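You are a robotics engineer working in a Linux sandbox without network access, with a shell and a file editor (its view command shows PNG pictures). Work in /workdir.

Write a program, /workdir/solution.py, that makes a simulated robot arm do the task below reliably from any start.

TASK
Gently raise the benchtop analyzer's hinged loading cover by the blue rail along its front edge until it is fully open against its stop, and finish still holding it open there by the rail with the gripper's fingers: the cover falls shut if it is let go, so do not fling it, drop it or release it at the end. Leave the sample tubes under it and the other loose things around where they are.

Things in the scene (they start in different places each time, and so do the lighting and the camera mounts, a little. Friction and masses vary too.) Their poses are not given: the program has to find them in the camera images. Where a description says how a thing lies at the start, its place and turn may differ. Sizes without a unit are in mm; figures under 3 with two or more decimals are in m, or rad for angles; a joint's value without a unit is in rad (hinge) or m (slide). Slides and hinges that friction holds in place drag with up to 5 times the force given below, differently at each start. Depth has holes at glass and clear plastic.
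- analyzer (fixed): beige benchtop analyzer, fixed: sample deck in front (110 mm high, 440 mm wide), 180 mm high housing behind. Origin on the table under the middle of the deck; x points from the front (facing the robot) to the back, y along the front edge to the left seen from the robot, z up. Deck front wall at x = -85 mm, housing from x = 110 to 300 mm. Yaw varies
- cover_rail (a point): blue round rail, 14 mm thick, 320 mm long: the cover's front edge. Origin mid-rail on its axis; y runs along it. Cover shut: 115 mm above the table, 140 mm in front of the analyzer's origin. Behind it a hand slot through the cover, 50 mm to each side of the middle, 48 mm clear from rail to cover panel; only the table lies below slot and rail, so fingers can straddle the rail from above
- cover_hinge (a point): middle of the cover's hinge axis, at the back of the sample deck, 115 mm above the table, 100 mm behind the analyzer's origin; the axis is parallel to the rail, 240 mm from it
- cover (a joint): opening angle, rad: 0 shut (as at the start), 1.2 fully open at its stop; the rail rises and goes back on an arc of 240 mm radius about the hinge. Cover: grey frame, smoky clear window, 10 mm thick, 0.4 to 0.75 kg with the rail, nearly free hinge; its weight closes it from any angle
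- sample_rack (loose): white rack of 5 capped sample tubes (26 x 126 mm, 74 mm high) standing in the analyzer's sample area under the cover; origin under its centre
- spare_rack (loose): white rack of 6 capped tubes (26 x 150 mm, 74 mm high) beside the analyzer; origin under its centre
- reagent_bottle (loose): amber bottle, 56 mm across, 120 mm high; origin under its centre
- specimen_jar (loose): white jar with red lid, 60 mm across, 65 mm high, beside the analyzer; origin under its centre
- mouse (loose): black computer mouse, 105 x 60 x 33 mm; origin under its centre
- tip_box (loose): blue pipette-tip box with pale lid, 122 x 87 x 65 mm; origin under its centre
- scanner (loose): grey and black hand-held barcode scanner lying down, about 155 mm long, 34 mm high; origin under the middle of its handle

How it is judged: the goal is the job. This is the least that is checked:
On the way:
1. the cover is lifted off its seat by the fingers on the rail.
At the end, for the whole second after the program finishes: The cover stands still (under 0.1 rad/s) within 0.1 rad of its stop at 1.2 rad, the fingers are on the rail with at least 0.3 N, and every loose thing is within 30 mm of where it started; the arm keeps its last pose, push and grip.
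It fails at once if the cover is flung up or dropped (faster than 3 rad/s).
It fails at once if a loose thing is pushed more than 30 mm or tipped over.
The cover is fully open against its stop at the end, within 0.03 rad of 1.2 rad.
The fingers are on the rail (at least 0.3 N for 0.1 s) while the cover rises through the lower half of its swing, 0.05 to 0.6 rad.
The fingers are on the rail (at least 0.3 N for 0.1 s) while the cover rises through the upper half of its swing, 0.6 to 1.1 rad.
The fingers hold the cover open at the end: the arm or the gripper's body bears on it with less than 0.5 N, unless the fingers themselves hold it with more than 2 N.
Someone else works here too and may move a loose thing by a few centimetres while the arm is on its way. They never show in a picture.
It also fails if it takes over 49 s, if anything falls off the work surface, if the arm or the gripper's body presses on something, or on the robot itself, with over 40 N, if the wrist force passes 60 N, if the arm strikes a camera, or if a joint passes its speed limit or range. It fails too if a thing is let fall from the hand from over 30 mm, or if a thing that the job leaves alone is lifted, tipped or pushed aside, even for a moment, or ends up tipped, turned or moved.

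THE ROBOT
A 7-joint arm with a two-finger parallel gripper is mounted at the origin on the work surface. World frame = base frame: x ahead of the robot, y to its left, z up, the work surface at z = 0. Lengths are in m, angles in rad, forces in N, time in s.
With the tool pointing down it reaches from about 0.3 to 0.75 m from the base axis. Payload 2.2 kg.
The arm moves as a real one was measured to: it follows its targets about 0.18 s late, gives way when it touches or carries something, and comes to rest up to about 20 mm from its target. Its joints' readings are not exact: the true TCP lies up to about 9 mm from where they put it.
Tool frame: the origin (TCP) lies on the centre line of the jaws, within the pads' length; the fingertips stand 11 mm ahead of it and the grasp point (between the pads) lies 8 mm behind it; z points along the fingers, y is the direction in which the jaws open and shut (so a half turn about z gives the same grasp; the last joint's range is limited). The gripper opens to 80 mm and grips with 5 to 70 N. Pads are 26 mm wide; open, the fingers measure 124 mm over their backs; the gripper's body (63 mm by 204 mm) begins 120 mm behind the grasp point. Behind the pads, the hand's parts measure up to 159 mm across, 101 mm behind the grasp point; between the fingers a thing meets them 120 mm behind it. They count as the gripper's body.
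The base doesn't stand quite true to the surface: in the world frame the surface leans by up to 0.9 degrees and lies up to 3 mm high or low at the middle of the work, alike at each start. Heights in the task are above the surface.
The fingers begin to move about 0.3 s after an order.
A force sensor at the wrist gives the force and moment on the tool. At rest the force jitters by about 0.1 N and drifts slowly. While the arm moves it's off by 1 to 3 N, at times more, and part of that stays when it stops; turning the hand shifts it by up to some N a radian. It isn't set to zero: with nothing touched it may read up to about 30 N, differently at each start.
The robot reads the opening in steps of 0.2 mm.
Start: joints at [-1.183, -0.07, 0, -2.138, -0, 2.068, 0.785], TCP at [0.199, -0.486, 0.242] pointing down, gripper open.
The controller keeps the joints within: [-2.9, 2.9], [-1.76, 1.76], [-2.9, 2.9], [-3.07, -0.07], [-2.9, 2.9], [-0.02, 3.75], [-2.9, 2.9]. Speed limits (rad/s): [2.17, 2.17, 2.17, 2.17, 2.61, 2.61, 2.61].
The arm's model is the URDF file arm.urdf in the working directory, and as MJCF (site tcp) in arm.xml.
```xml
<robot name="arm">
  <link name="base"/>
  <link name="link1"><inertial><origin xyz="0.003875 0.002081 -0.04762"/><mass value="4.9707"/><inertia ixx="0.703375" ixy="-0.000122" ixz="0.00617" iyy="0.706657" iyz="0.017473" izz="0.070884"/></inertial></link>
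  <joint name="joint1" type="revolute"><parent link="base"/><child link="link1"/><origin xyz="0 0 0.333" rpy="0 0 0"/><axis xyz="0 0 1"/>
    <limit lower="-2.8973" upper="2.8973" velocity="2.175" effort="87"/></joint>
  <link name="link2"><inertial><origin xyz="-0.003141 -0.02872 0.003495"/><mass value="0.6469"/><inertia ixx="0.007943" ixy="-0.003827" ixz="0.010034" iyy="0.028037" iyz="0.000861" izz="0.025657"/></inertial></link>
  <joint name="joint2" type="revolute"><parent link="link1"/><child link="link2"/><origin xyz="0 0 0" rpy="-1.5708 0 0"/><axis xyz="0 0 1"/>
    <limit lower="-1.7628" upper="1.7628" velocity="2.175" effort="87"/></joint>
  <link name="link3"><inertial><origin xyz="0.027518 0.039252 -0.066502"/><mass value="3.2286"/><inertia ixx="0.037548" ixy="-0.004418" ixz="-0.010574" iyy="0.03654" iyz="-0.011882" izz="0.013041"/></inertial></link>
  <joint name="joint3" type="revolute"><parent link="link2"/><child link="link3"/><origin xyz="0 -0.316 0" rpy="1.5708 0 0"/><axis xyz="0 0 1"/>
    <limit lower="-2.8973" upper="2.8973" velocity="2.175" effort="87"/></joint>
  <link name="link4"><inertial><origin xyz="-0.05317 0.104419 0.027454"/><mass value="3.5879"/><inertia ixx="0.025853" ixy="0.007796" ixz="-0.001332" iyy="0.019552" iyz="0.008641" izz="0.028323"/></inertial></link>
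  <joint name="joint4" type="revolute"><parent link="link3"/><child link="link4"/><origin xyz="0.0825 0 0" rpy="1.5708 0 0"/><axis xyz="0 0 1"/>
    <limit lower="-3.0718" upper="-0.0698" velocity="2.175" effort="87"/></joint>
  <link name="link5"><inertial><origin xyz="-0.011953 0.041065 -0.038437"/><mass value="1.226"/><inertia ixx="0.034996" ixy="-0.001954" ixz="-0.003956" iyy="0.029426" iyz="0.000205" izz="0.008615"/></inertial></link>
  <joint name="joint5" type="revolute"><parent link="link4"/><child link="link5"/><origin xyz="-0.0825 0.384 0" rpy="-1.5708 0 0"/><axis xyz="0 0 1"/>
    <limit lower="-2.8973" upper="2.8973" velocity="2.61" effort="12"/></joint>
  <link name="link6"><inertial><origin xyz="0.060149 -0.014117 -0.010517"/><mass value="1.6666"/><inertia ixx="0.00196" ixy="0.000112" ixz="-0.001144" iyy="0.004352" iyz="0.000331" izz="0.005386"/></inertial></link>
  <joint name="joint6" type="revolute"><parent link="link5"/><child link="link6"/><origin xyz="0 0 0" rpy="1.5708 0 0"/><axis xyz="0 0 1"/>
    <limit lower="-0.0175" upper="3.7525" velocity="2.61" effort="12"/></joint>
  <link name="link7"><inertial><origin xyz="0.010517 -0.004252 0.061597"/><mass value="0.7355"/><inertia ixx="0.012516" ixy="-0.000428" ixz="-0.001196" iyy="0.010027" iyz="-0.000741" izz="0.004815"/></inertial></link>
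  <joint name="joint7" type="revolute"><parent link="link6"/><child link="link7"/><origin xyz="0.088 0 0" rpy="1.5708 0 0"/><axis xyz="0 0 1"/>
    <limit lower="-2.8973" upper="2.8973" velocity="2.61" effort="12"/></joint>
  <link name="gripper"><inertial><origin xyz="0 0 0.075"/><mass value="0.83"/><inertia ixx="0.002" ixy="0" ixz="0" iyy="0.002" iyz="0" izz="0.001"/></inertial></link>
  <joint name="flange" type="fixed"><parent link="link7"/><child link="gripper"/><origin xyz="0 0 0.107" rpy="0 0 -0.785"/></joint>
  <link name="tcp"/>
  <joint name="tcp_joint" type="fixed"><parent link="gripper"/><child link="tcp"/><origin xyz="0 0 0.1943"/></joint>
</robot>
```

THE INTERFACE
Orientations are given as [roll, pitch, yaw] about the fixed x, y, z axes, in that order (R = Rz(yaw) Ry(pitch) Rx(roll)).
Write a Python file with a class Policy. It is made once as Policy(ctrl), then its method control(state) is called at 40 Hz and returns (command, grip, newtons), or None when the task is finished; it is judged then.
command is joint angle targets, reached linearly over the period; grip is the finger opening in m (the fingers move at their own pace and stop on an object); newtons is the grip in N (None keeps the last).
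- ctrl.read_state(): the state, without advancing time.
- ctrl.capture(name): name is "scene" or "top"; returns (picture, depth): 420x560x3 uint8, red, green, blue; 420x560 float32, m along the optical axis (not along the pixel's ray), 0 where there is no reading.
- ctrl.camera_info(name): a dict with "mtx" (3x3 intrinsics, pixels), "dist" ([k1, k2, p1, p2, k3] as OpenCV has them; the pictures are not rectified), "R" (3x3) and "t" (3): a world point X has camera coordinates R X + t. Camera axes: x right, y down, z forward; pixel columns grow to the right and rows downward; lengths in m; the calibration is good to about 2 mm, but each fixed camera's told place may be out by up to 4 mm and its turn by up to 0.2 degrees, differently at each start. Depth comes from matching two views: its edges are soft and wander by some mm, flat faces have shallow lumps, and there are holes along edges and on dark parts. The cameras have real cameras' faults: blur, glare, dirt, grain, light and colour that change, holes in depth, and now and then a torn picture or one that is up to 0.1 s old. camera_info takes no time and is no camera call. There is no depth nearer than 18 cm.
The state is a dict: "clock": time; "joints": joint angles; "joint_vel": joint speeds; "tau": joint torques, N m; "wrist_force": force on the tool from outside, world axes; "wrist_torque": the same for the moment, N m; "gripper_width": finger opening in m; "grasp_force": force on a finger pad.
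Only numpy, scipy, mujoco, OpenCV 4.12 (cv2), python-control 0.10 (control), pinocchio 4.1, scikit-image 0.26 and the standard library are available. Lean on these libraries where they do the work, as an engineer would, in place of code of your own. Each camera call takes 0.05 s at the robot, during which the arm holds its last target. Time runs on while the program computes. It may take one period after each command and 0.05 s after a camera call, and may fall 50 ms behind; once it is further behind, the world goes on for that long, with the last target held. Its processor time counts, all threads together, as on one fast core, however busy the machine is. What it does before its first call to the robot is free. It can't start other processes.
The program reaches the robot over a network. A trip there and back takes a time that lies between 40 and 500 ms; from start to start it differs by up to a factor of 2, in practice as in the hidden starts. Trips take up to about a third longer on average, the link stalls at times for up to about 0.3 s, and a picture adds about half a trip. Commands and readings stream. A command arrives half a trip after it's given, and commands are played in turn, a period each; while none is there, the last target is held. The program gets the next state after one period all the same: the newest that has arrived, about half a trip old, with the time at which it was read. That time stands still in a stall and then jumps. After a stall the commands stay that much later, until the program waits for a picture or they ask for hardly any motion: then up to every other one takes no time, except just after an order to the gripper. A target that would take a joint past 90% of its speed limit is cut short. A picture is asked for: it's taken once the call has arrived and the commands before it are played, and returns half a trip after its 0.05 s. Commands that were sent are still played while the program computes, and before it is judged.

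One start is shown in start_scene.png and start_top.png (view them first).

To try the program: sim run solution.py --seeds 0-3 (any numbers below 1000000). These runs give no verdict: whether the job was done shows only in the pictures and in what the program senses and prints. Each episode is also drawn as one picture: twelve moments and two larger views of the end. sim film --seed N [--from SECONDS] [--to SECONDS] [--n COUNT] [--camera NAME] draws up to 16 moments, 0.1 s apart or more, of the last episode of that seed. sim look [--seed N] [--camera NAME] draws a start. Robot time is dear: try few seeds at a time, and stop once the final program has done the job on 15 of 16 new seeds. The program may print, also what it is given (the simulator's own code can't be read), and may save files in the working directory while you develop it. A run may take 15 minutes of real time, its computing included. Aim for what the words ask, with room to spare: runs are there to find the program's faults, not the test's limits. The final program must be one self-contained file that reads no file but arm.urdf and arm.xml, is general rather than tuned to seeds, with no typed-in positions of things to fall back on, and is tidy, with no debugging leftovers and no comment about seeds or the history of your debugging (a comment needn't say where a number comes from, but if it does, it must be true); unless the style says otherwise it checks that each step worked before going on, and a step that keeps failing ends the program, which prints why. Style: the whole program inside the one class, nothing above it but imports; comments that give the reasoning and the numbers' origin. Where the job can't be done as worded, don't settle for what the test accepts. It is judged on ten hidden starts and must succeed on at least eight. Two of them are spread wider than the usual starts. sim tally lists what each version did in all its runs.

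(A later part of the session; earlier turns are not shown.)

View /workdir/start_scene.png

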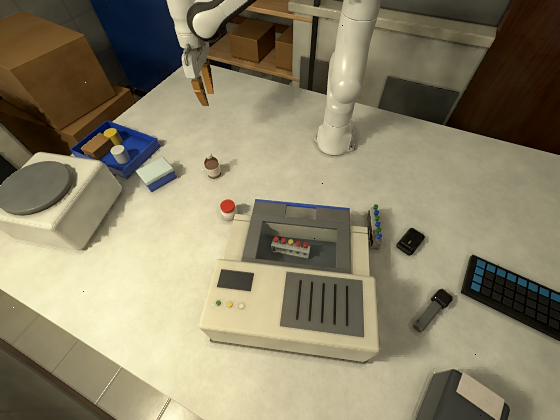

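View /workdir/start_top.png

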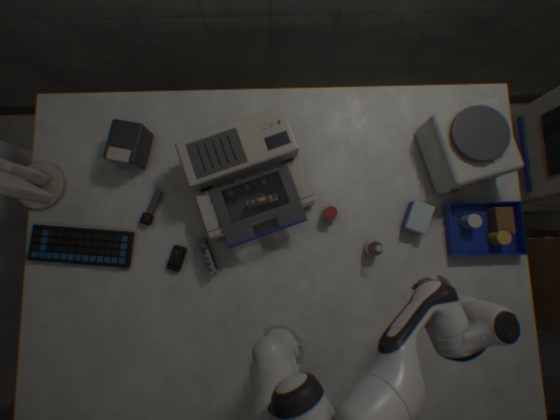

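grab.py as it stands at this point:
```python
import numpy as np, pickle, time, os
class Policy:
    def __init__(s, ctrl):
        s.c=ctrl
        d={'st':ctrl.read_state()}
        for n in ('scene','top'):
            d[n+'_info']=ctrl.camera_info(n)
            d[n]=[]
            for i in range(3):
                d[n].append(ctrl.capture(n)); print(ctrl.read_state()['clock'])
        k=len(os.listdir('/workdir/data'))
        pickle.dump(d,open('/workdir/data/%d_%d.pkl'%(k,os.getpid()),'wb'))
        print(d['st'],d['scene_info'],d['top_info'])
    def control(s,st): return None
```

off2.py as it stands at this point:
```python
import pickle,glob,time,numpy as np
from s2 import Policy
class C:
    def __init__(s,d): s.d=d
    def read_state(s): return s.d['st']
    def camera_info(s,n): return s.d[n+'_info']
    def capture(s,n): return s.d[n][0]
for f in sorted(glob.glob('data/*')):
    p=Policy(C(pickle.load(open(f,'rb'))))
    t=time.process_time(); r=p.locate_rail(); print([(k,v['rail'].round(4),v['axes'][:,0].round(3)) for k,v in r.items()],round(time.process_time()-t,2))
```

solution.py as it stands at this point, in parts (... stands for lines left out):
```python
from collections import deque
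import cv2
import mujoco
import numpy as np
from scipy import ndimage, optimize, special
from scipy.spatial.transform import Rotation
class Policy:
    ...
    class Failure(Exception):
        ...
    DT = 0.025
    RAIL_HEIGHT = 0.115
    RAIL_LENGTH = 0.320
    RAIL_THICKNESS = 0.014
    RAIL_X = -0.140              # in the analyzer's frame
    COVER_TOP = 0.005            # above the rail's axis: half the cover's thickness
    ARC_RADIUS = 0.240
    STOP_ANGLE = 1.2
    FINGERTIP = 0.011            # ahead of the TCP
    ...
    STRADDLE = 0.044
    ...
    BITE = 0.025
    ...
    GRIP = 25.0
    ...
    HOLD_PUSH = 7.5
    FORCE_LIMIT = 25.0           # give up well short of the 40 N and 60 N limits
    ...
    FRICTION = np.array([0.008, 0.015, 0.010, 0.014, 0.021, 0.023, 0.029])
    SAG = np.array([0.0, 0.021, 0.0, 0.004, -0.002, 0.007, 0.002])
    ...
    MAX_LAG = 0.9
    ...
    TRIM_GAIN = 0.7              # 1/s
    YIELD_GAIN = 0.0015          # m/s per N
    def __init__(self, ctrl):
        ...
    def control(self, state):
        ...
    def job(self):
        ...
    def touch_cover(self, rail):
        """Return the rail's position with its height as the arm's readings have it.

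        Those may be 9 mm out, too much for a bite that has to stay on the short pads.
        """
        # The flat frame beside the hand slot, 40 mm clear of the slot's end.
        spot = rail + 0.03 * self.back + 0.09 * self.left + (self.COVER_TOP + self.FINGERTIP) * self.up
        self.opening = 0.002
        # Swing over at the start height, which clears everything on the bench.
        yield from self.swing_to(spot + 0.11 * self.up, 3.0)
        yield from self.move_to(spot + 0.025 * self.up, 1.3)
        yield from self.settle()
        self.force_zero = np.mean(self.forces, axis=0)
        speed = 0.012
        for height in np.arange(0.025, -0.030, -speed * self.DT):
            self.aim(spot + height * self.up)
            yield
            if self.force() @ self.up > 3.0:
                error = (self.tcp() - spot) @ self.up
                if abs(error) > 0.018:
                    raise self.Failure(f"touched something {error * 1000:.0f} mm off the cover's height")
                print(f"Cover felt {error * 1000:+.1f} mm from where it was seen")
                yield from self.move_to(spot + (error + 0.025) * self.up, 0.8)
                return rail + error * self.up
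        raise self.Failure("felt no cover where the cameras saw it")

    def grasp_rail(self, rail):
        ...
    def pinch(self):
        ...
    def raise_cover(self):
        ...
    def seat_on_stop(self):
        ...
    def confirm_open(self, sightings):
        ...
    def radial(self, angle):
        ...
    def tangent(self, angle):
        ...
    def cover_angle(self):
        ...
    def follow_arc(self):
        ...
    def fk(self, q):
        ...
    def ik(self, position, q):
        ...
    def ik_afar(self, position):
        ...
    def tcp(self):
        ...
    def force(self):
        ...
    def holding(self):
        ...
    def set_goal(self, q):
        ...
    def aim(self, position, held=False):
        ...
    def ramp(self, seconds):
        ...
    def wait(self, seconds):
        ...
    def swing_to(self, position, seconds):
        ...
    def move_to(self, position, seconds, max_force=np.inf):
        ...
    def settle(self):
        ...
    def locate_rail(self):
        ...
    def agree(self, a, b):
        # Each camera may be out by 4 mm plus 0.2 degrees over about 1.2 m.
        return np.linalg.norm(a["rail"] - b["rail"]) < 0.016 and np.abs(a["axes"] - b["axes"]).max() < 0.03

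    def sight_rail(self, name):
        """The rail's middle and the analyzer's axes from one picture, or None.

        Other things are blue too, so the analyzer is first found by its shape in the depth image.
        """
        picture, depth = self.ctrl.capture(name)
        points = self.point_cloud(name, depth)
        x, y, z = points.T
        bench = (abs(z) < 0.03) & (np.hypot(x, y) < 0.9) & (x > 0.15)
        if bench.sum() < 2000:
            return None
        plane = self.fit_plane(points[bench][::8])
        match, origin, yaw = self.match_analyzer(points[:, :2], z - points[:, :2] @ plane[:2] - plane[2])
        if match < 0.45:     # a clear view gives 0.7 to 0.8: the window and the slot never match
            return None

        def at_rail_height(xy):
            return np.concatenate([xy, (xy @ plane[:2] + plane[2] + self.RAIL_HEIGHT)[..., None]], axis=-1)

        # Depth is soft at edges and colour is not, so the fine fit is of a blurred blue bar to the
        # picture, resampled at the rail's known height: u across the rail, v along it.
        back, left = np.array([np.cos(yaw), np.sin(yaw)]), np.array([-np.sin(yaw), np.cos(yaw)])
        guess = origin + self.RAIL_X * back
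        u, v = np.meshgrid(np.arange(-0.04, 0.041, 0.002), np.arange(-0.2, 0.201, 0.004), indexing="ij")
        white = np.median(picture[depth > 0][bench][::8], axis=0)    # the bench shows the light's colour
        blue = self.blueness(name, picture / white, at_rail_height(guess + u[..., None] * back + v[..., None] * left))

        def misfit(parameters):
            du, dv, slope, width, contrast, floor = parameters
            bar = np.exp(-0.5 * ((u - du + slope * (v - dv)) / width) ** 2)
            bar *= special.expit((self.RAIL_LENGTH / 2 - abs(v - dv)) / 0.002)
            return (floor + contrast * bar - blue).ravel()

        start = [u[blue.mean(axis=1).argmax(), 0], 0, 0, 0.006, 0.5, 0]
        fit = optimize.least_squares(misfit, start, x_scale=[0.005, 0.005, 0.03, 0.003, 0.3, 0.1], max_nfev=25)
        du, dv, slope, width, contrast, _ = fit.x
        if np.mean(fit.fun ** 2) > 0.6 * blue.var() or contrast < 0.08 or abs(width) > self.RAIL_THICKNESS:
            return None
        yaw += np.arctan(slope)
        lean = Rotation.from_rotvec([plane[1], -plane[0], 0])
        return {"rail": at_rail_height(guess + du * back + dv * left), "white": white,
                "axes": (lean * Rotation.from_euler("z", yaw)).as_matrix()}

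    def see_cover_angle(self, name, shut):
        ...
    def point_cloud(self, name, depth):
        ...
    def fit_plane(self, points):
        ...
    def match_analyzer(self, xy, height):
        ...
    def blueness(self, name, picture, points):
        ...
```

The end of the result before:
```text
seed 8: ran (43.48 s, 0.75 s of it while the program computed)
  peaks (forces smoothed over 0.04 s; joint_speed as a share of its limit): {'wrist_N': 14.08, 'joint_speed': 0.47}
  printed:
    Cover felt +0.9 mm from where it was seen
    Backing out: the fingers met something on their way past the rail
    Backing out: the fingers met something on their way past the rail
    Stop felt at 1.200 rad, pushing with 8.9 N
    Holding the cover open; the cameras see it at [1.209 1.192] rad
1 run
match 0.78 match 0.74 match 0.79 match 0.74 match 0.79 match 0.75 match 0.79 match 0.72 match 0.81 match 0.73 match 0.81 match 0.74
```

```bash
cd /workdir; sim run solution.py --seeds 100-107
```

```text
seed 100: ran (33.35 s, 0.83 s of it while the program computed)
  peaks (forces smoothed over 0.04 s; joint_speed as a share of its limit): {'wrist_N': 8.67, 'joint_speed': 0.43}
  printed:
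    Cover felt -1.9 mm from where it was seen
    Stop felt at 1.213 rad, pushing with 8.5 N
    Holding the cover open; the cameras see it at [1.21  1.197] rad
seed 101: ran (32.74 s, 0.97 s of it while the program computed)
  peaks (forces smoothed over 0.04 s; joint_speed as a share of its limit): {'wrist_N': 9.04, 'joint_speed': 0.36}
  printed:
    Cover felt +1.0 mm from where it was seen
    Stop felt at 1.210 rad, pushing with 9.1 N
    Holding the cover open; the cameras see it at [1.207 1.2  ] rad
seed 102: ran (31.97 s, 0.78 s of it while the program computed)
  peaks (forces smoothed over 0.04 s; joint_speed as a share of its limit): {'wrist_N': 8.65, 'joint_speed': 0.39}
  printed:
    Cover felt -0.5 mm from where it was seen
    Stop felt at 1.205 rad, pushing with 8.7 N
    Holding the cover open; the cameras see it at [1.213 1.2  ] rad
seed 103: ran (31.72 s, 0.97 s of it while the program computed)
  peaks (forces smoothed over 0.04 s; joint_speed as a share of its limit): {'wrist_N': 9.23, 'joint_speed': 0.35}
  printed:
    Cover felt +3.7 mm from where it was seen
    Stop felt at 1.208 rad, pushing with 9.2 N
    Holding the cover open; the cameras see it at [1.213] rad
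seed 104: ran (32.52 s, 1.64 s of it while the program computed)
  peaks (forces smoothed over 0.04 s; joint_speed as a share of its limit): {'wrist_N': 8.71, 'joint_speed': 0.44}
  printed:
    Cover felt +2.6 mm from where it was seen
    Stop felt at 1.214 rad, pushing with 8.8 N
    Holding the cover open; the cameras see it at [1.208 1.196] rad
seed 105: ran (34.22 s, 0.98 s of it while the program computed)
  peaks (forces smoothed over 0.04 s; joint_speed as a share of its limit): {'wrist_N': 9.32, 'joint_speed': 0.5}
  printed:
    Cover felt -0.7 mm from where it was seen
    Stop felt at 1.213 rad, pushing with 8.9 N
    Holding the cover open; the cameras see it at [1.209 1.198] rad
seed 106: ran (34.59 s, 1.5 s of it while the program computed)
  peaks (forces smoothed over 0.04 s; joint_speed as a share of its limit): {'wrist_N': 9.15, 'joint_speed': 0.41}
  printed:
    Cover felt +2.2 mm from where it was seen
    Stop felt at 1.198 rad, pushing with 9.0 N
    Holding the cover open; the cameras see it at [1.211 1.207] rad
seed 107: ran (36.02 s, 1.43 s of it while the program computed)
  peaks (forces smoothed over 0.04 s; joint_speed as a share of its limit): {'wrist_N': 8.73, 'joint_speed': 0.43}
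  printed:
    Cover felt +4.3 mm from where it was seen
    Stop felt at 1.202 rad, pushing with 8.8 N
    Holding the cover open; the cameras see it at [1.209 1.196] rad
seed 100 drawn, picture: /workdir/pics/film_33_100.png
seed 101 drawn, picture: /workdir/pics/film_33_101.png
seed 102 drawn, picture: /workdir/pics/film_33_102.png
seed 103 drawn, picture: /workdir/pics/film_33_103.png
seed 104 drawn, picture: /workdir/pics/film_33_104.png
seed 105 drawn, picture: /workdir/pics/film_33_105.png
seed 106 drawn, picture: /workdir/pics/film_33_106.png
seed 107 drawn, picture: /workdir/pics/film_33_107.png
8 run
```

```bash
cd /workdir; mkdir -p d0; mv data/* d0/; sim run grab.py --seeds 103,104,106,107 >/dev/null; python - <<'E'
s=open('solution.py').read()
s=s.replace("        if match < 0.45:","        print(name,'match %.2f'%match,end=' ')\n        if match < 0.45:").replace("        if np.mean(fit.fun ** 2) >","        print('resid %.2f contrast %.2f width %.4f'%(np.mean(fit.fun**2)/blue.var(),contrast,width))\n        if np.mean(fit.fun ** 2) >")
open('s2.py','w').write(s)
E
python off2.py; python - <<'E'
import cv2,numpy as np
cv2.imwrite('/workdir/v.png',np.vstack([np.hstack([cv2.resize(cv2.imread(f'/workdir/pics/film_33_{s}.png')[675:],None,fx=.8,fy=.8) for s in (a,a+1)]) for a in (100,102,104,106)]))
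E
```

View /workdir/v.png

```text
scene match 0.77 resid 0.10 contrast 0.75 width 0.0046
top match 0.72 resid 0.04 contrast 0.54 width 0.0059
[('scene', array([ 0.4987, -0.1259,  0.1195]), array([0.993, 0.12 , 0.004])), ('top', array([ 0.502 , -0.1297,  0.1094]), array([0.993, 0.118, 0.007]))] 2.17
scene match 0.79 resid 0.13 contrast 0.60 width 0.0047
top match 0.74 resid 0.03 contrast 0.37 width 0.0059
[('scene', array([ 0.4178, -0.1235,  0.1126]), array([ 0.988, -0.157,  0.006])), ('top', array([ 0.4245, -0.1153,  0.112 ]), array([ 0.987, -0.16 ,  0.007]))] 2.11
scene match 0.79 resid 0.13 contrast 0.89 width 0.0045
top match 0.73 resid 0.02 contrast 0.55 width 0.0057
[('scene', array([0.4937, 0.096 , 0.1144]), array([ 0.889, -0.458,  0.004])), ('top', array([0.4917, 0.0987, 0.1174]), array([ 0.89 , -0.457,  0.001]))] 2.53
scene match 0.80 resid 0.12 contrast 0.57 width 0.0042
top match 0.74 resid 0.03 contrast 0.41 width 0.0060
[('scene', array([ 0.5176, -0.0243,  0.1161]), array([0.999, 0.037, 0.005])), ('top', array([ 0.5151, -0.0252,  0.1114]), array([0.999, 0.038, 0.007]))] 2.69
```

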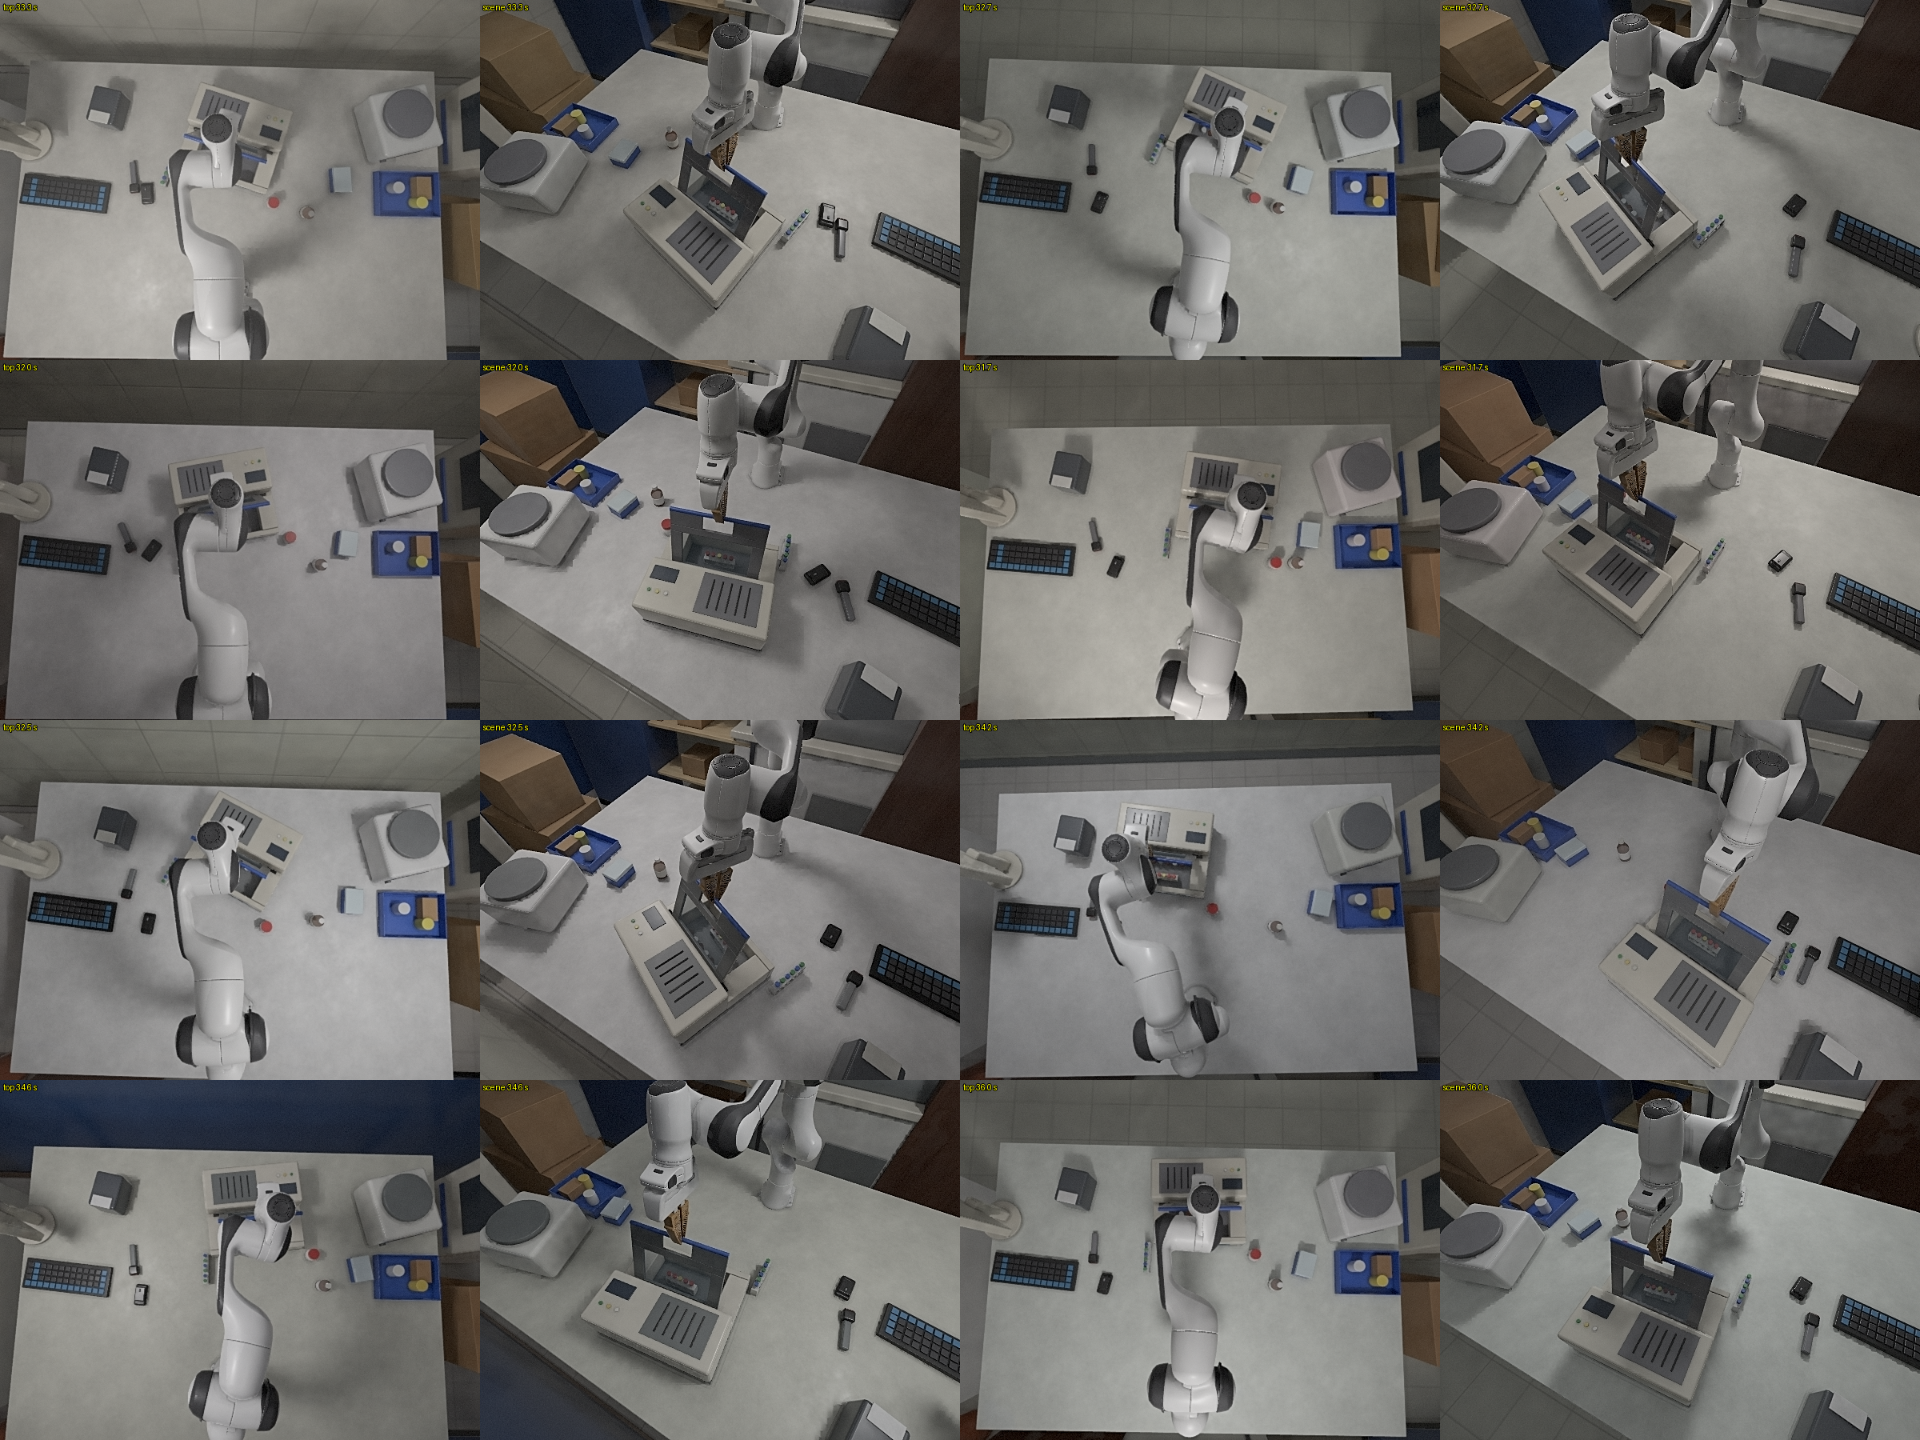

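```bash
cd /workdir; python - <<'E'
s=open('solution.py').read()
def rep(a,b):
    global s
    assert s.count(a)==1,a
    s=s.replace(a,b)
rep("# Each camera may be out by 4 mm plus 0.2 degrees over about 1.2 m.","# Each camera may be out by 10 mm: 2 of calibration, 4 of place and 0.2 degrees over 1.2 m.")
rep('b["rail"]) < 0.016','b["rail"]) < 0.022')
rep("a clear view gives 0.7 to 0.8:","a clear view gives about 0.75:")
rep("# Swing over at the start height, which clears everything on the bench.","# Swing over at about the start height, fingertips clear of the housing and the bottle.")
open('solution.py','w').write(s)
E
sed -n 1,215p solution.py; sim run solution.py --seeds 200-207 | grep -v drawn
```

```text
from collections import deque

import cv2
import mujoco
import numpy as np
from scipy import ndimage, optimize, special
from scipy.spatial.transform import Rotation


class Policy:
    """Open the analyzer's cover by its rail and hold it against the stop.

    Both cameras locate the rail. A light touch on the cover's frame ties its height to the arm's
    own readings. The fingers then straddle and pinch the rail and carry it round the hinge,
    yielding to any force that does not turn the cover, until they feel the stop.

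    The hand keeps one orientation from the touch to the end. The round rail simply turns between
    the pads, and the force sensor's offset, which shifts as the hand turns, stays put.

    Every motion is a generator that yields once per control period. Units: m, rad, N, s.
    """

    class Failure(Exception):
        """A step could not be completed; the message says why."""

    # Sizes from the task description.
    DT = 0.025
    RAIL_HEIGHT = 0.115
    RAIL_LENGTH = 0.320
    RAIL_THICKNESS = 0.014
    RAIL_X = -0.140              # in the analyzer's frame
    COVER_TOP = 0.005            # above the rail's axis: half the cover's thickness
    ARC_RADIUS = 0.240
    STOP_ANGLE = 1.2
    FINGERTIP = 0.011            # ahead of the TCP

    # Puts the slot-side finger mid-slot, and leaves 15 mm between each pad and the rail.
    STRADDLE = 0.044
    # Rail axis to fingertips. Turning by 1.2 rad, the rail can roll 8 mm towards the tips, so it
    # starts 6 mm deeper than the grasp point (19 mm from the tips).
    BITE = 0.025
    # The rail bears at most about 5 N of the cover's weight: enough down to a friction of 0.15.
    GRIP = 25.0
    # A push that only the stop can resist: weight and pad friction measured about 3.5 N near the
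    # stop, and the sensor may be 3 N out.
    HOLD_PUSH = 7.5
    FORCE_LIMIT = 25.0           # give up well short of the 40 N and 60 N limits

    # Read from recorded free moves: a joint trails its target by FRICTION in its direction of
    # travel, and sits SAG off it.
    FRICTION = np.array([0.008, 0.015, 0.010, 0.014, 0.021, 0.023, 0.029])
    SAG = np.array([0.0, 0.021, 0.0, 0.004, -0.002, 0.007, 0.002])
    # A reading trails its command by the arm's 0.18 s, a network trip and up to 0.3 s of stall.
    MAX_LAG = 0.9
    # Loop gains, low enough to be stable with that lag (the arm measured about 0.4 N/mm stiff).
    TRIM_GAIN = 0.7              # 1/s
    YIELD_GAIN = 0.0015          # m/s per N

    def __init__(self, ctrl):
        cv2.setNumThreads(1)
        self.ctrl = ctrl
        self.model = mujoco.MjModel.from_xml_path("arm.xml")
        self.data = mujoco.MjData(self.model)
        self.rays = {}
        self.state = ctrl.read_state()
        self.q_goal = np.array(self.state["joints"])
        self.travel = np.zeros(7)    # each joint's last direction of travel, -1 to 1
        self.q_trim = np.zeros(7)    # integrates the error that FRICTION and SAG leave
        self.past_goals = deque([self.q_goal], maxlen=round(self.MAX_LAG / self.DT))
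        self.forces = deque(maxlen=16)
        self.force_zero = np.zeros(3)
        self.opening = 0.08
        # Set as the job goes: the analyzer's axes, the hand's orientation, the arc being followed.
        self.back = self.left = self.up = self.pointing = self.hand = None
        self.pivot = self.give = self.lead_angle = None
        self.steps = self.job()

    def control(self, state):
        self.state = state
        self.forces.append(state["wrist_force"])
        try:
            next(self.steps)
        except StopIteration:
            return None
        except self.Failure as why:
            # The arm keeps its pose and grip, so a cover that is already raised stays held.
            print(f"Giving up at {state['clock']:.1f} s: {why}")
            return None
        self.past_goals.append(self.q_goal)
        # Allow for only part of the friction: a joint that stops short is soon nudged on by the
        # trim, but one that overshoots has to be brought back across the whole band.
        allowance = 0.7 * self.travel * self.FRICTION - self.SAG
        return self.q_goal + allowance + self.q_trim, self.opening, self.GRIP

    # ------------------------------------------------------------------ the job

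    def job(self):
        sightings = self.locate_rail()
        rail = np.mean([s["rail"] for s in sightings.values()], axis=0)
        axes = Rotation.from_matrix([s["axes"] for s in sightings.values()]).mean().as_matrix()
        self.back, self.left, self.up = axes.T
        # The open rail is high and far out. Pointing the fingers away from the robot brings the
        # wrist back by 0.3 m per rad and keeps the elbow bent; close in, it would fold it too far.
        opened = rail + self.ARC_RADIUS * (self.back + self.radial(self.STOP_ANGLE))
        tilt = np.interp(np.hypot(*opened[:2]), [0.52, 0.76], [0.0, 0.4])
        self.pointing = np.sin(tilt) * self.back - np.cos(tilt) * self.up
        # Of the two equal grasps, this one leaves the last joint near the middle of its range.
        self.hand = np.column_stack([self.left, np.cross(self.pointing, self.left), self.pointing])
        self.ik_afar(opened)     # don't start on a cover that can't be opened all the way

        rail = yield from self.touch_cover(rail)
        yield from self.grasp_rail(rail)
        yield from self.raise_cover()
        yield from self.seat_on_stop()
        self.confirm_open(sightings)

    def touch_cover(self, rail):
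        """Return the rail's position with its height as the arm's readings have it.

        Those may be 9 mm out, too much for a bite that has to stay on the short pads.
        """
        # The flat frame beside the hand slot, 40 mm clear of the slot's end.
        spot = rail + 0.03 * self.back + 0.09 * self.left + (self.COVER_TOP + self.FINGERTIP) * self.up
        self.opening = 0.002
        # Swing over at about the start height, fingertips clear of the housing and the bottle.
        yield from self.swing_to(spot + 0.11 * self.up, 3.0)
        yield from self.move_to(spot + 0.025 * self.up, 1.3)
        yield from self.settle()
        self.force_zero = np.mean(self.forces, axis=0)
        speed = 0.012
        for height in np.arange(0.025, -0.030, -speed * self.DT):
            self.aim(spot + height * self.up)
            yield
            if self.force() @ self.up > 3.0:
                error = (self.tcp() - spot) @ self.up
                if abs(error) > 0.018:
                    raise self.Failure(f"touched something {error * 1000:.0f} mm off the cover's height")
                print(f"Cover felt {error * 1000:+.1f} mm from where it was seen")
                yield from self.move_to(spot + (error + 0.025) * self.up, 0.8)
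                return rail + error * self.up
        raise self.Failure("felt no cover where the cameras saw it")

    def grasp_rail(self, rail):
        """Slide the open fingers over the rail and pinch it; back out and retry if that fails."""
        # A finger can only catch if the hand is over 15 mm off across the rail. The contact force
        # doesn't tell to which side, so try both.
        for shift in (0.0, -0.012, 0.012):
            grasp = rail + shift * self.back + (self.BITE - self.FINGERTIP) * self.pointing
            above = grasp - 0.055 * self.pointing
            self.opening = self.STRADDLE
            yield from self.move_to(above, 1.4)
            yield from self.settle()
            self.force_zero = np.mean(self.forces, axis=0)
            if (yield from self.move_to(grasp, 2.6, max_force=6.0)):
                yield from self.settle()
                yield from self.pinch()
                if self.holding():
                    return
                trouble = f"the fingers closed to {self.state['gripper_width'] * 1000:.0f} mm, not on the rail"
                self.opening = self.STRADDLE
                yield from self.wait(0.8)
            else:
                trouble = "the fingers met something on their way past the rail"
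            print("Backing out:", trouble)
            yield from self.move_to(above, 1.0)
        raise self.Failure(trouble)

    def pinch(self):
        """Close slowly, letting the first pad that touches centre the hand on the rail."""
        goal = self.fk(self.q_goal)[0]
        for s in np.linspace(0, 1, round(2.0 / self.DT)):
            self.opening = self.STRADDLE * max(0.0, 1 - 2 * s)
            goal += self.YIELD_GAIN * self.DT * self.force()
            self.aim(goal, held=True)
            yield

    def raise_cover(self):
        """Carry the rail along its arc to just short of the stop, at under 0.3 rad/s."""
        # With the hand's orientation fixed, the TCP's path is the rail's arc, merely shifted.
        self.pivot = self.tcp() + self.ARC_RADIUS * self.back
        self.give = self.fk(self.q_goal)[0] - self.tcp()
        self.lead_angle = 0.0
        for s in np.linspace(0, 1, round(8.0 / self.DT)):
            self.lead_angle = (self.STOP_ANGLE - 0.03) * (1 - np.cos(np.pi * s)) / 2
            yield from self.follow_arc()

    def seat_on_stop(self):
        """Creep on, at 10 mm/s at most, until the cover stands still under HOLD_PUSH."""
        recent = deque(maxlen=round(0.7 / self.DT))
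        for _ in range(round(10.0 / self.DT)):
            angle = self.cover_angle()
            push = -self.force() @ self.tangent(angle)
            # Aim a little beyond the push wanted, or it would only be approached and never reached.
            speed = np.clip(2 * self.YIELD_GAIN * (self.HOLD_PUSH + 2 - push), -0.01, 0.01)
            self.lead_angle += speed * self.DT / self.ARC_RADIUS
            yield from self.follow_arc()
            recent.append((angle, push))
            angles, pushes = np.transpose(recent)
            if len(recent) == recent.maxlen and np.ptp(angles) < 0.004 and pushes.min() > self.HOLD_PUSH:
                # 0.07 rad is 17 mm: what the readings' error and the rail's rolling can explain.
                if abs(angle - self.STOP_ANGLE) > 0.07:
                    raise self.Failure(f"the cover is stuck at {angle:.2f} rad")
                print(f"Stop felt at {angle:.3f} rad, pushing with {push:.1f} N")
                yield from self.wait(0.5)
                return
        raise self.Failure(f"felt no stop; the cover is at {angle:.2f} rad")

    def confirm_open(self, sightings):
        """Check the grip once more, and the cover's angle with the cameras."""
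        if not self.holding():
            raise self.Failure("the rail slipped out of the fingers")
        angles = [a for name, shut in sightings.items() if (a := self.see_cover_angle(name, shut)) is not None]
        if not angles:
            print("Holding the cover against its stop; no camera had a view to confirm it")
        elif abs(np.mean(angles) - self.STOP_ANGLE) > 0.05:
seed 200: ran (32.92 s, 0.76 s of it while the program computed)
  peaks (forces smoothed over 0.04 s; joint_speed as a share of its limit): {'wrist_N': 9.18, 'joint_speed': 0.38}
  printed:
    Cover felt -1.5 mm from where it was seen
    Stop felt at 1.204 rad, pushing with 9.4 N
    Holding the cover open; the cameras see it at [1.215 1.194] rad
seed 201: ran (32.8 s, 1.2 s of it while the program computed)
  peaks (forces smoothed over 0.04 s; joint_speed as a share of its limit): {'wrist_N': 8.66, 'joint_speed': 0.43}
  printed:
    Cover felt +1.3 mm from where it was seen
    Stop felt at 1.209 rad, pushing with 8.6 N
    Holding the cover open; the cameras see it at [1.214 1.199] rad
seed 202: ran (32.12 s, 1.07 s of it while the program computed)
  peaks (forces smoothed over 0.04 s; joint_speed as a share of its limit): {'wrist_N': 9.17, 'joint_speed': 0.47}
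  printed:
    Cover felt +3.0 mm from where it was seen
    Stop felt at 1.204 rad, pushing with 9.0 N
    Holding the cover open; the cameras see it at [1.209 1.202] rad
seed 203: ran (35.94 s, 1.62 s of it while the program computed)
  peaks (forces smoothed over 0.04 s; joint_speed as a share of its limit): {'wrist_N': 9.14, 'joint_speed': 0.49}
  printed:
    Cover felt +0.5 mm from where it was seen
    Stop felt at 1.211 rad, pushing with 9.0 N
    Holding the cover open; the cameras see it at [1.197] rad
seed 204: ran (31.92 s, 0.85 s of it while the program computed)
  peaks (forces smoothed over 0.04 s; joint_speed as a share of its limit): {'wrist_N': 8.51, 'joint_speed': 0.47}
  printed:
    Cover felt +1.3 mm from where it was seen
    Stop felt at 1.215 rad, pushing with 8.7 N
    Holding the cover open; the cameras see it at [1.212 1.197] rad
seed 205: ran (34.66 s, 0.59 s of it while the program computed)
  peaks (forces smoothed over 0.04 s; joint_speed as a share of its limit): {'wrist_N': 9.28, 'joint_speed': 0.37}
  printed:
    Cover felt -2.8 mm from where it was seen
    Stop felt at 1.210 rad, pushing with 9.0 N
    Holding the cover open; the cameras see it at [1.208 1.196] rad
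seed 206: ran (32.32 s, 0.68 s of it while the program computed)
  peaks (forces smoothed over 0.04 s; joint_speed as a share of its limit): {'wrist_N': 9.04, 'joint_speed': 0.4}
  printed:
    Cover felt +5.5 mm from where it was seen
    Stop felt at 1.201 rad, pushing with 9.0 N
    Holding the cover open; the cameras see it at [1.208 1.201] rad
seed 207: ran (31.88 s, 0.64 s of it while the program computed)
  peaks (forces smoothed over 0.04 s; joint_speed as a share of its limit): {'wrist_N': 8.88, 'joint_speed': 0.42}
  printed:
    Cover felt -0.2 mm from where it was seen
    Stop felt at 1.204 rad, pushing with 8.9 N
    Holding the cover open; the cameras see it at [1.209 1.198] rad
8 run
```

```bash
cd /workdir; sim run solution.py --seeds 208-215 | grep -v drawn; sim tally; python - <<'E'
import cv2,numpy as np,glob
t=[]
for s in range(200,216):
    im=cv2.imread(glob.glob(f'/workdir/pics/film_*_{s}.png')[-1])
    t.append(np.hstack([cv2.resize(im[:225,:300],(400,300),interpolation=cv2.INTER_CUBIC),cv2.resize(im[675:,600:],(400,300),interpolation=cv2.INTER_AREA)]))
for k in (0,1): cv2.imwrite(f'/workdir/e{k}.png',np.vstack([np.hstack(t[i:i+2]) for i in range(8*k,8*k+8,2)]))
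E
```

View /workdir/e0.png

View /workdir/e1.png

```text
seed 208: ran (33.6 s, 0.92 s of it while the program computed)
  peaks (forces smoothed over 0.04 s; joint_speed as a share of its limit): {'wrist_N': 9.1, 'joint_speed': 0.47}
  printed:
    Cover felt +0.0 mm from where it was seen
    Stop felt at 1.209 rad, pushing with 9.2 N
    Holding the cover open; the cameras see it at [1.209 1.196] rad
seed 209: ran (33.69 s, 0.88 s of it while the program computed)
  peaks (forces smoothed over 0.04 s; joint_speed as a share of its limit): {'wrist_N': 8.95, 'joint_speed': 0.46}
  printed:
    Cover felt -0.2 mm from where it was seen
    Stop felt at 1.218 rad, pushing with 8.9 N
    Holding the cover open; the cameras see it at [1.207 1.202] rad
seed 210: ran (33.5 s, 1.04 s of it while the program computed)
  peaks (forces smoothed over 0.04 s; joint_speed as a share of its limit): {'wrist_N': 8.6, 'joint_speed': 0.42}
  printed:
    Cover felt +2.9 mm from where it was seen
    Stop felt at 1.212 rad, pushing with 8.6 N
    Holding the cover open; the cameras see it at [1.214 1.199] rad
seed 211: ran (32.46 s, 0.96 s of it while the program computed)
  peaks (forces smoothed over 0.04 s; joint_speed as a share of its limit): {'wrist_N': 8.81, 'joint_speed': 0.52}
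  printed:
    Cover felt +1.6 mm from where it was seen
    Stop felt at 1.199 rad, pushing with 8.8 N
    Holding the cover open; the cameras see it at [1.212] rad
seed 212: ran (33.49 s, 1.21 s of it while the program computed)
  peaks (forces smoothed over 0.04 s; joint_speed as a share of its limit): {'wrist_N': 8.72, 'joint_speed': 0.39}
  printed:
    Cover felt +2.1 mm from where it was seen
    Stop felt at 1.207 rad, pushing with 8.7 N
    Holding the cover open; the cameras see it at [1.213 1.198] rad
seed 213: ran (32.27 s, 0.82 s of it while the program computed)
  peaks (forces smoothed over 0.04 s; joint_speed as a share of its limit): {'wrist_N': 8.71, 'joint_speed': 0.42}
  printed:
    Cover felt +2.3 mm from where it was seen
    Stop felt at 1.203 rad, pushing with 8.6 N
    Holding the cover open; the cameras see it at [1.213 1.202] rad
seed 214: ran (31.62 s, 0.87 s of it while the program computed)
  peaks (forces smoothed over 0.04 s; joint_speed as a share of its limit): {'wrist_N': 8.86, 'joint_speed': 0.49}
  printed:
    Cover felt +0.1 mm from where it was seen
    Stop felt at 1.200 rad, pushing with 8.8 N
    Holding the cover open; the cameras see it at [1.209] rad
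seed 215: ran (32.02 s, 0.86 s of it while the program computed)
  peaks (forces smoothed over 0.04 s; joint_speed as a share of its limit): {'wrist_N': 9.49, 'joint_speed': 0.55}
  printed:
    Cover felt -3.0 mm from where it was seen
    Stop felt at 1.198 rad, pushing with 8.7 N
    Holding the cover open; the cameras see it at [1.209] rad
8 run
version 1, grab.py: 10 runs, on seeds 0-5,103-104,106-107; peak wrist force 0 N, highest fall 0 mm, largest shift of a thing to be left alone 0 mm
version 2, dev.py: 3 runs, on seeds 0-2; peak wrist force 1 N, highest fall 0 mm, largest shift of a thing to be left alone 0 mm
version 3, dev.py: 3 runs, on seeds 0-2; peak wrist force 11 N, highest fall 0 mm, largest shift of a thing to be left alone 0 mm
version 4, dev.py: 4 runs, on seeds 0,3-5; peak wrist force 9 N, highest fall 0 mm, largest shift of a thing to be left alone 0 mm
version 5, dev.py: 3 runs, on seeds 4,6-7; peak wrist force 9 N, highest fall 0 mm, largest shift of a thing to be left alone 0 mm
version 6, dev.py: 3 runs, on seeds 8-10; peak wrist force 9 N, highest fall 0 mm, largest shift of a thing to be left alone 0 mm
version 7, dev.py: 1 runs, on seeds 8; peak wrist force 22 N, highest fall 0 mm, largest shift of a thing to be left alone 0 mm
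version 8, dev.py: 1 runs, on seeds 8; peak wrist force 17 N, highest fall 0 mm, largest shift of a thing to be left alone 0 mm
version 9, inj.py: 1 runs, on seeds 8; peak wrist force 14 N, highest fall 0 mm, largest shift of a thing to be left alone 0 mm
version 10, solution.py: 8 runs, on seeds 100-107; peak wrist force 9 N, highest fall 0 mm, largest shift of a thing to be left alone 0 mm
version 11, solution.py as it stands: 16 runs, on seeds 200-215; peak wrist force 10 N, highest fall 0 mm, largest shift of a thing to be left alone 0 mm
```

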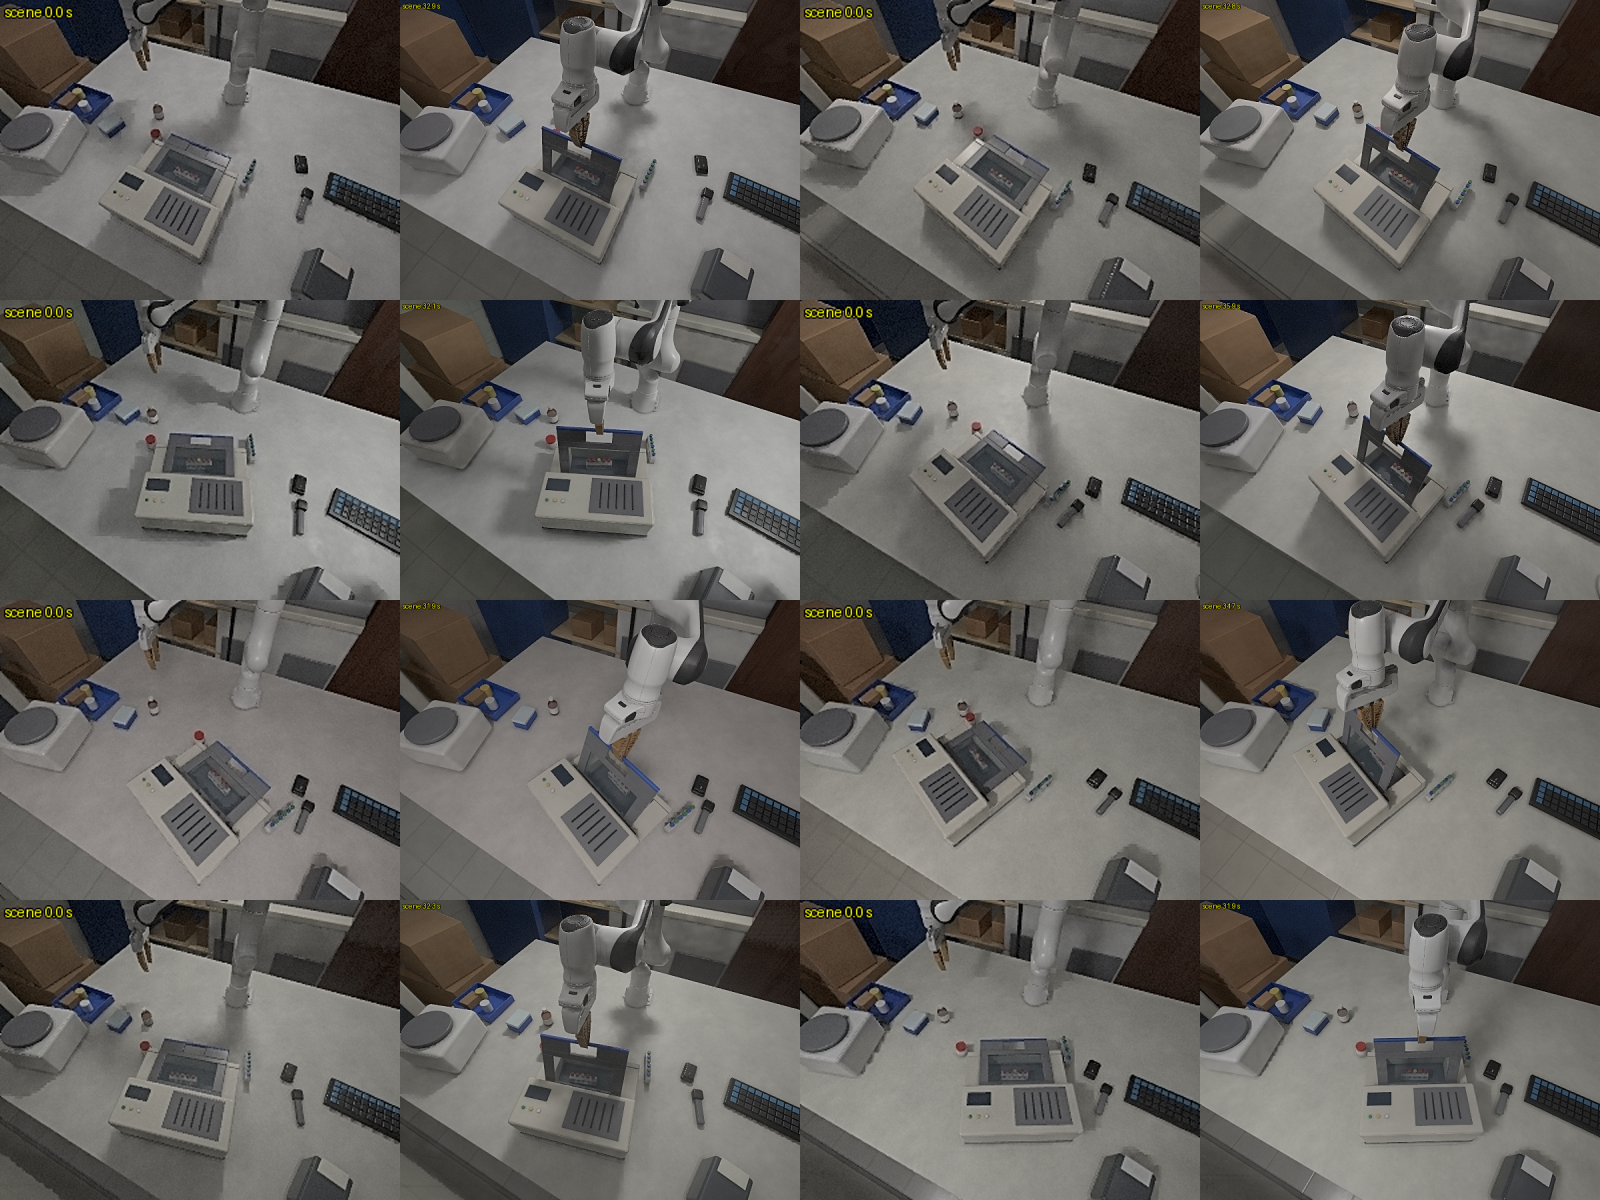

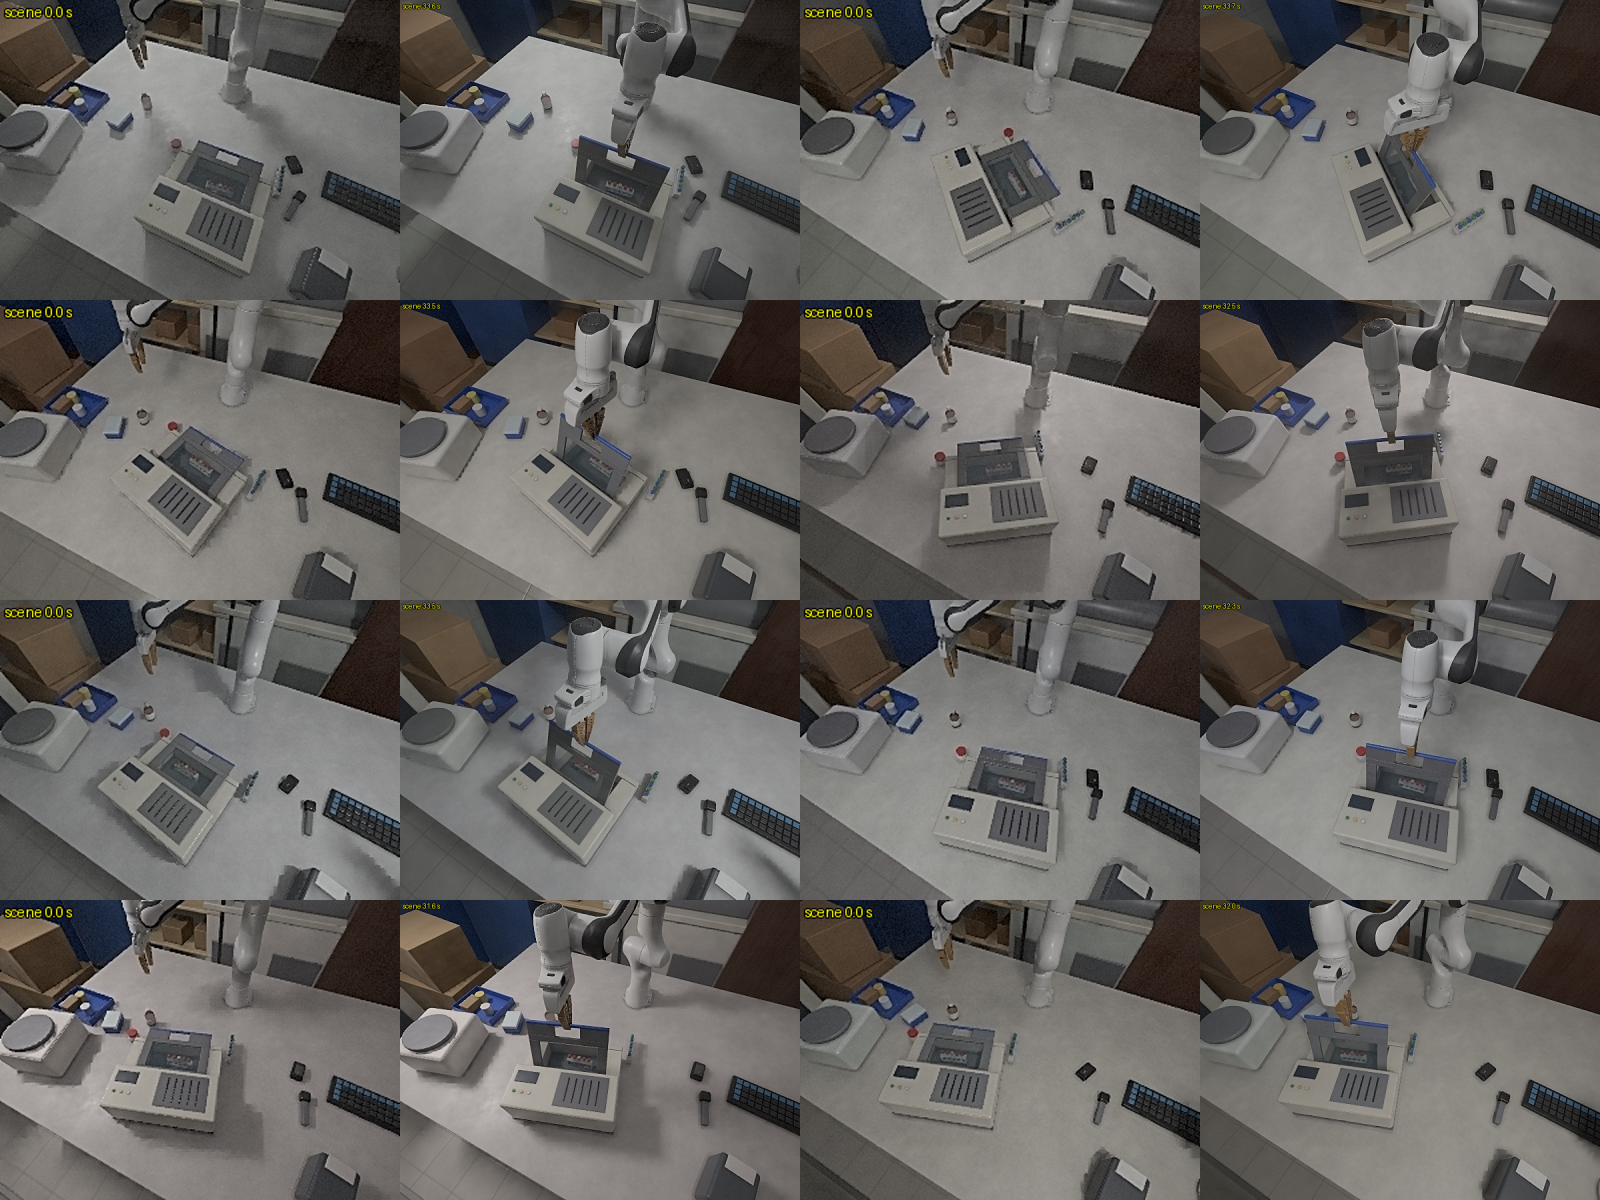

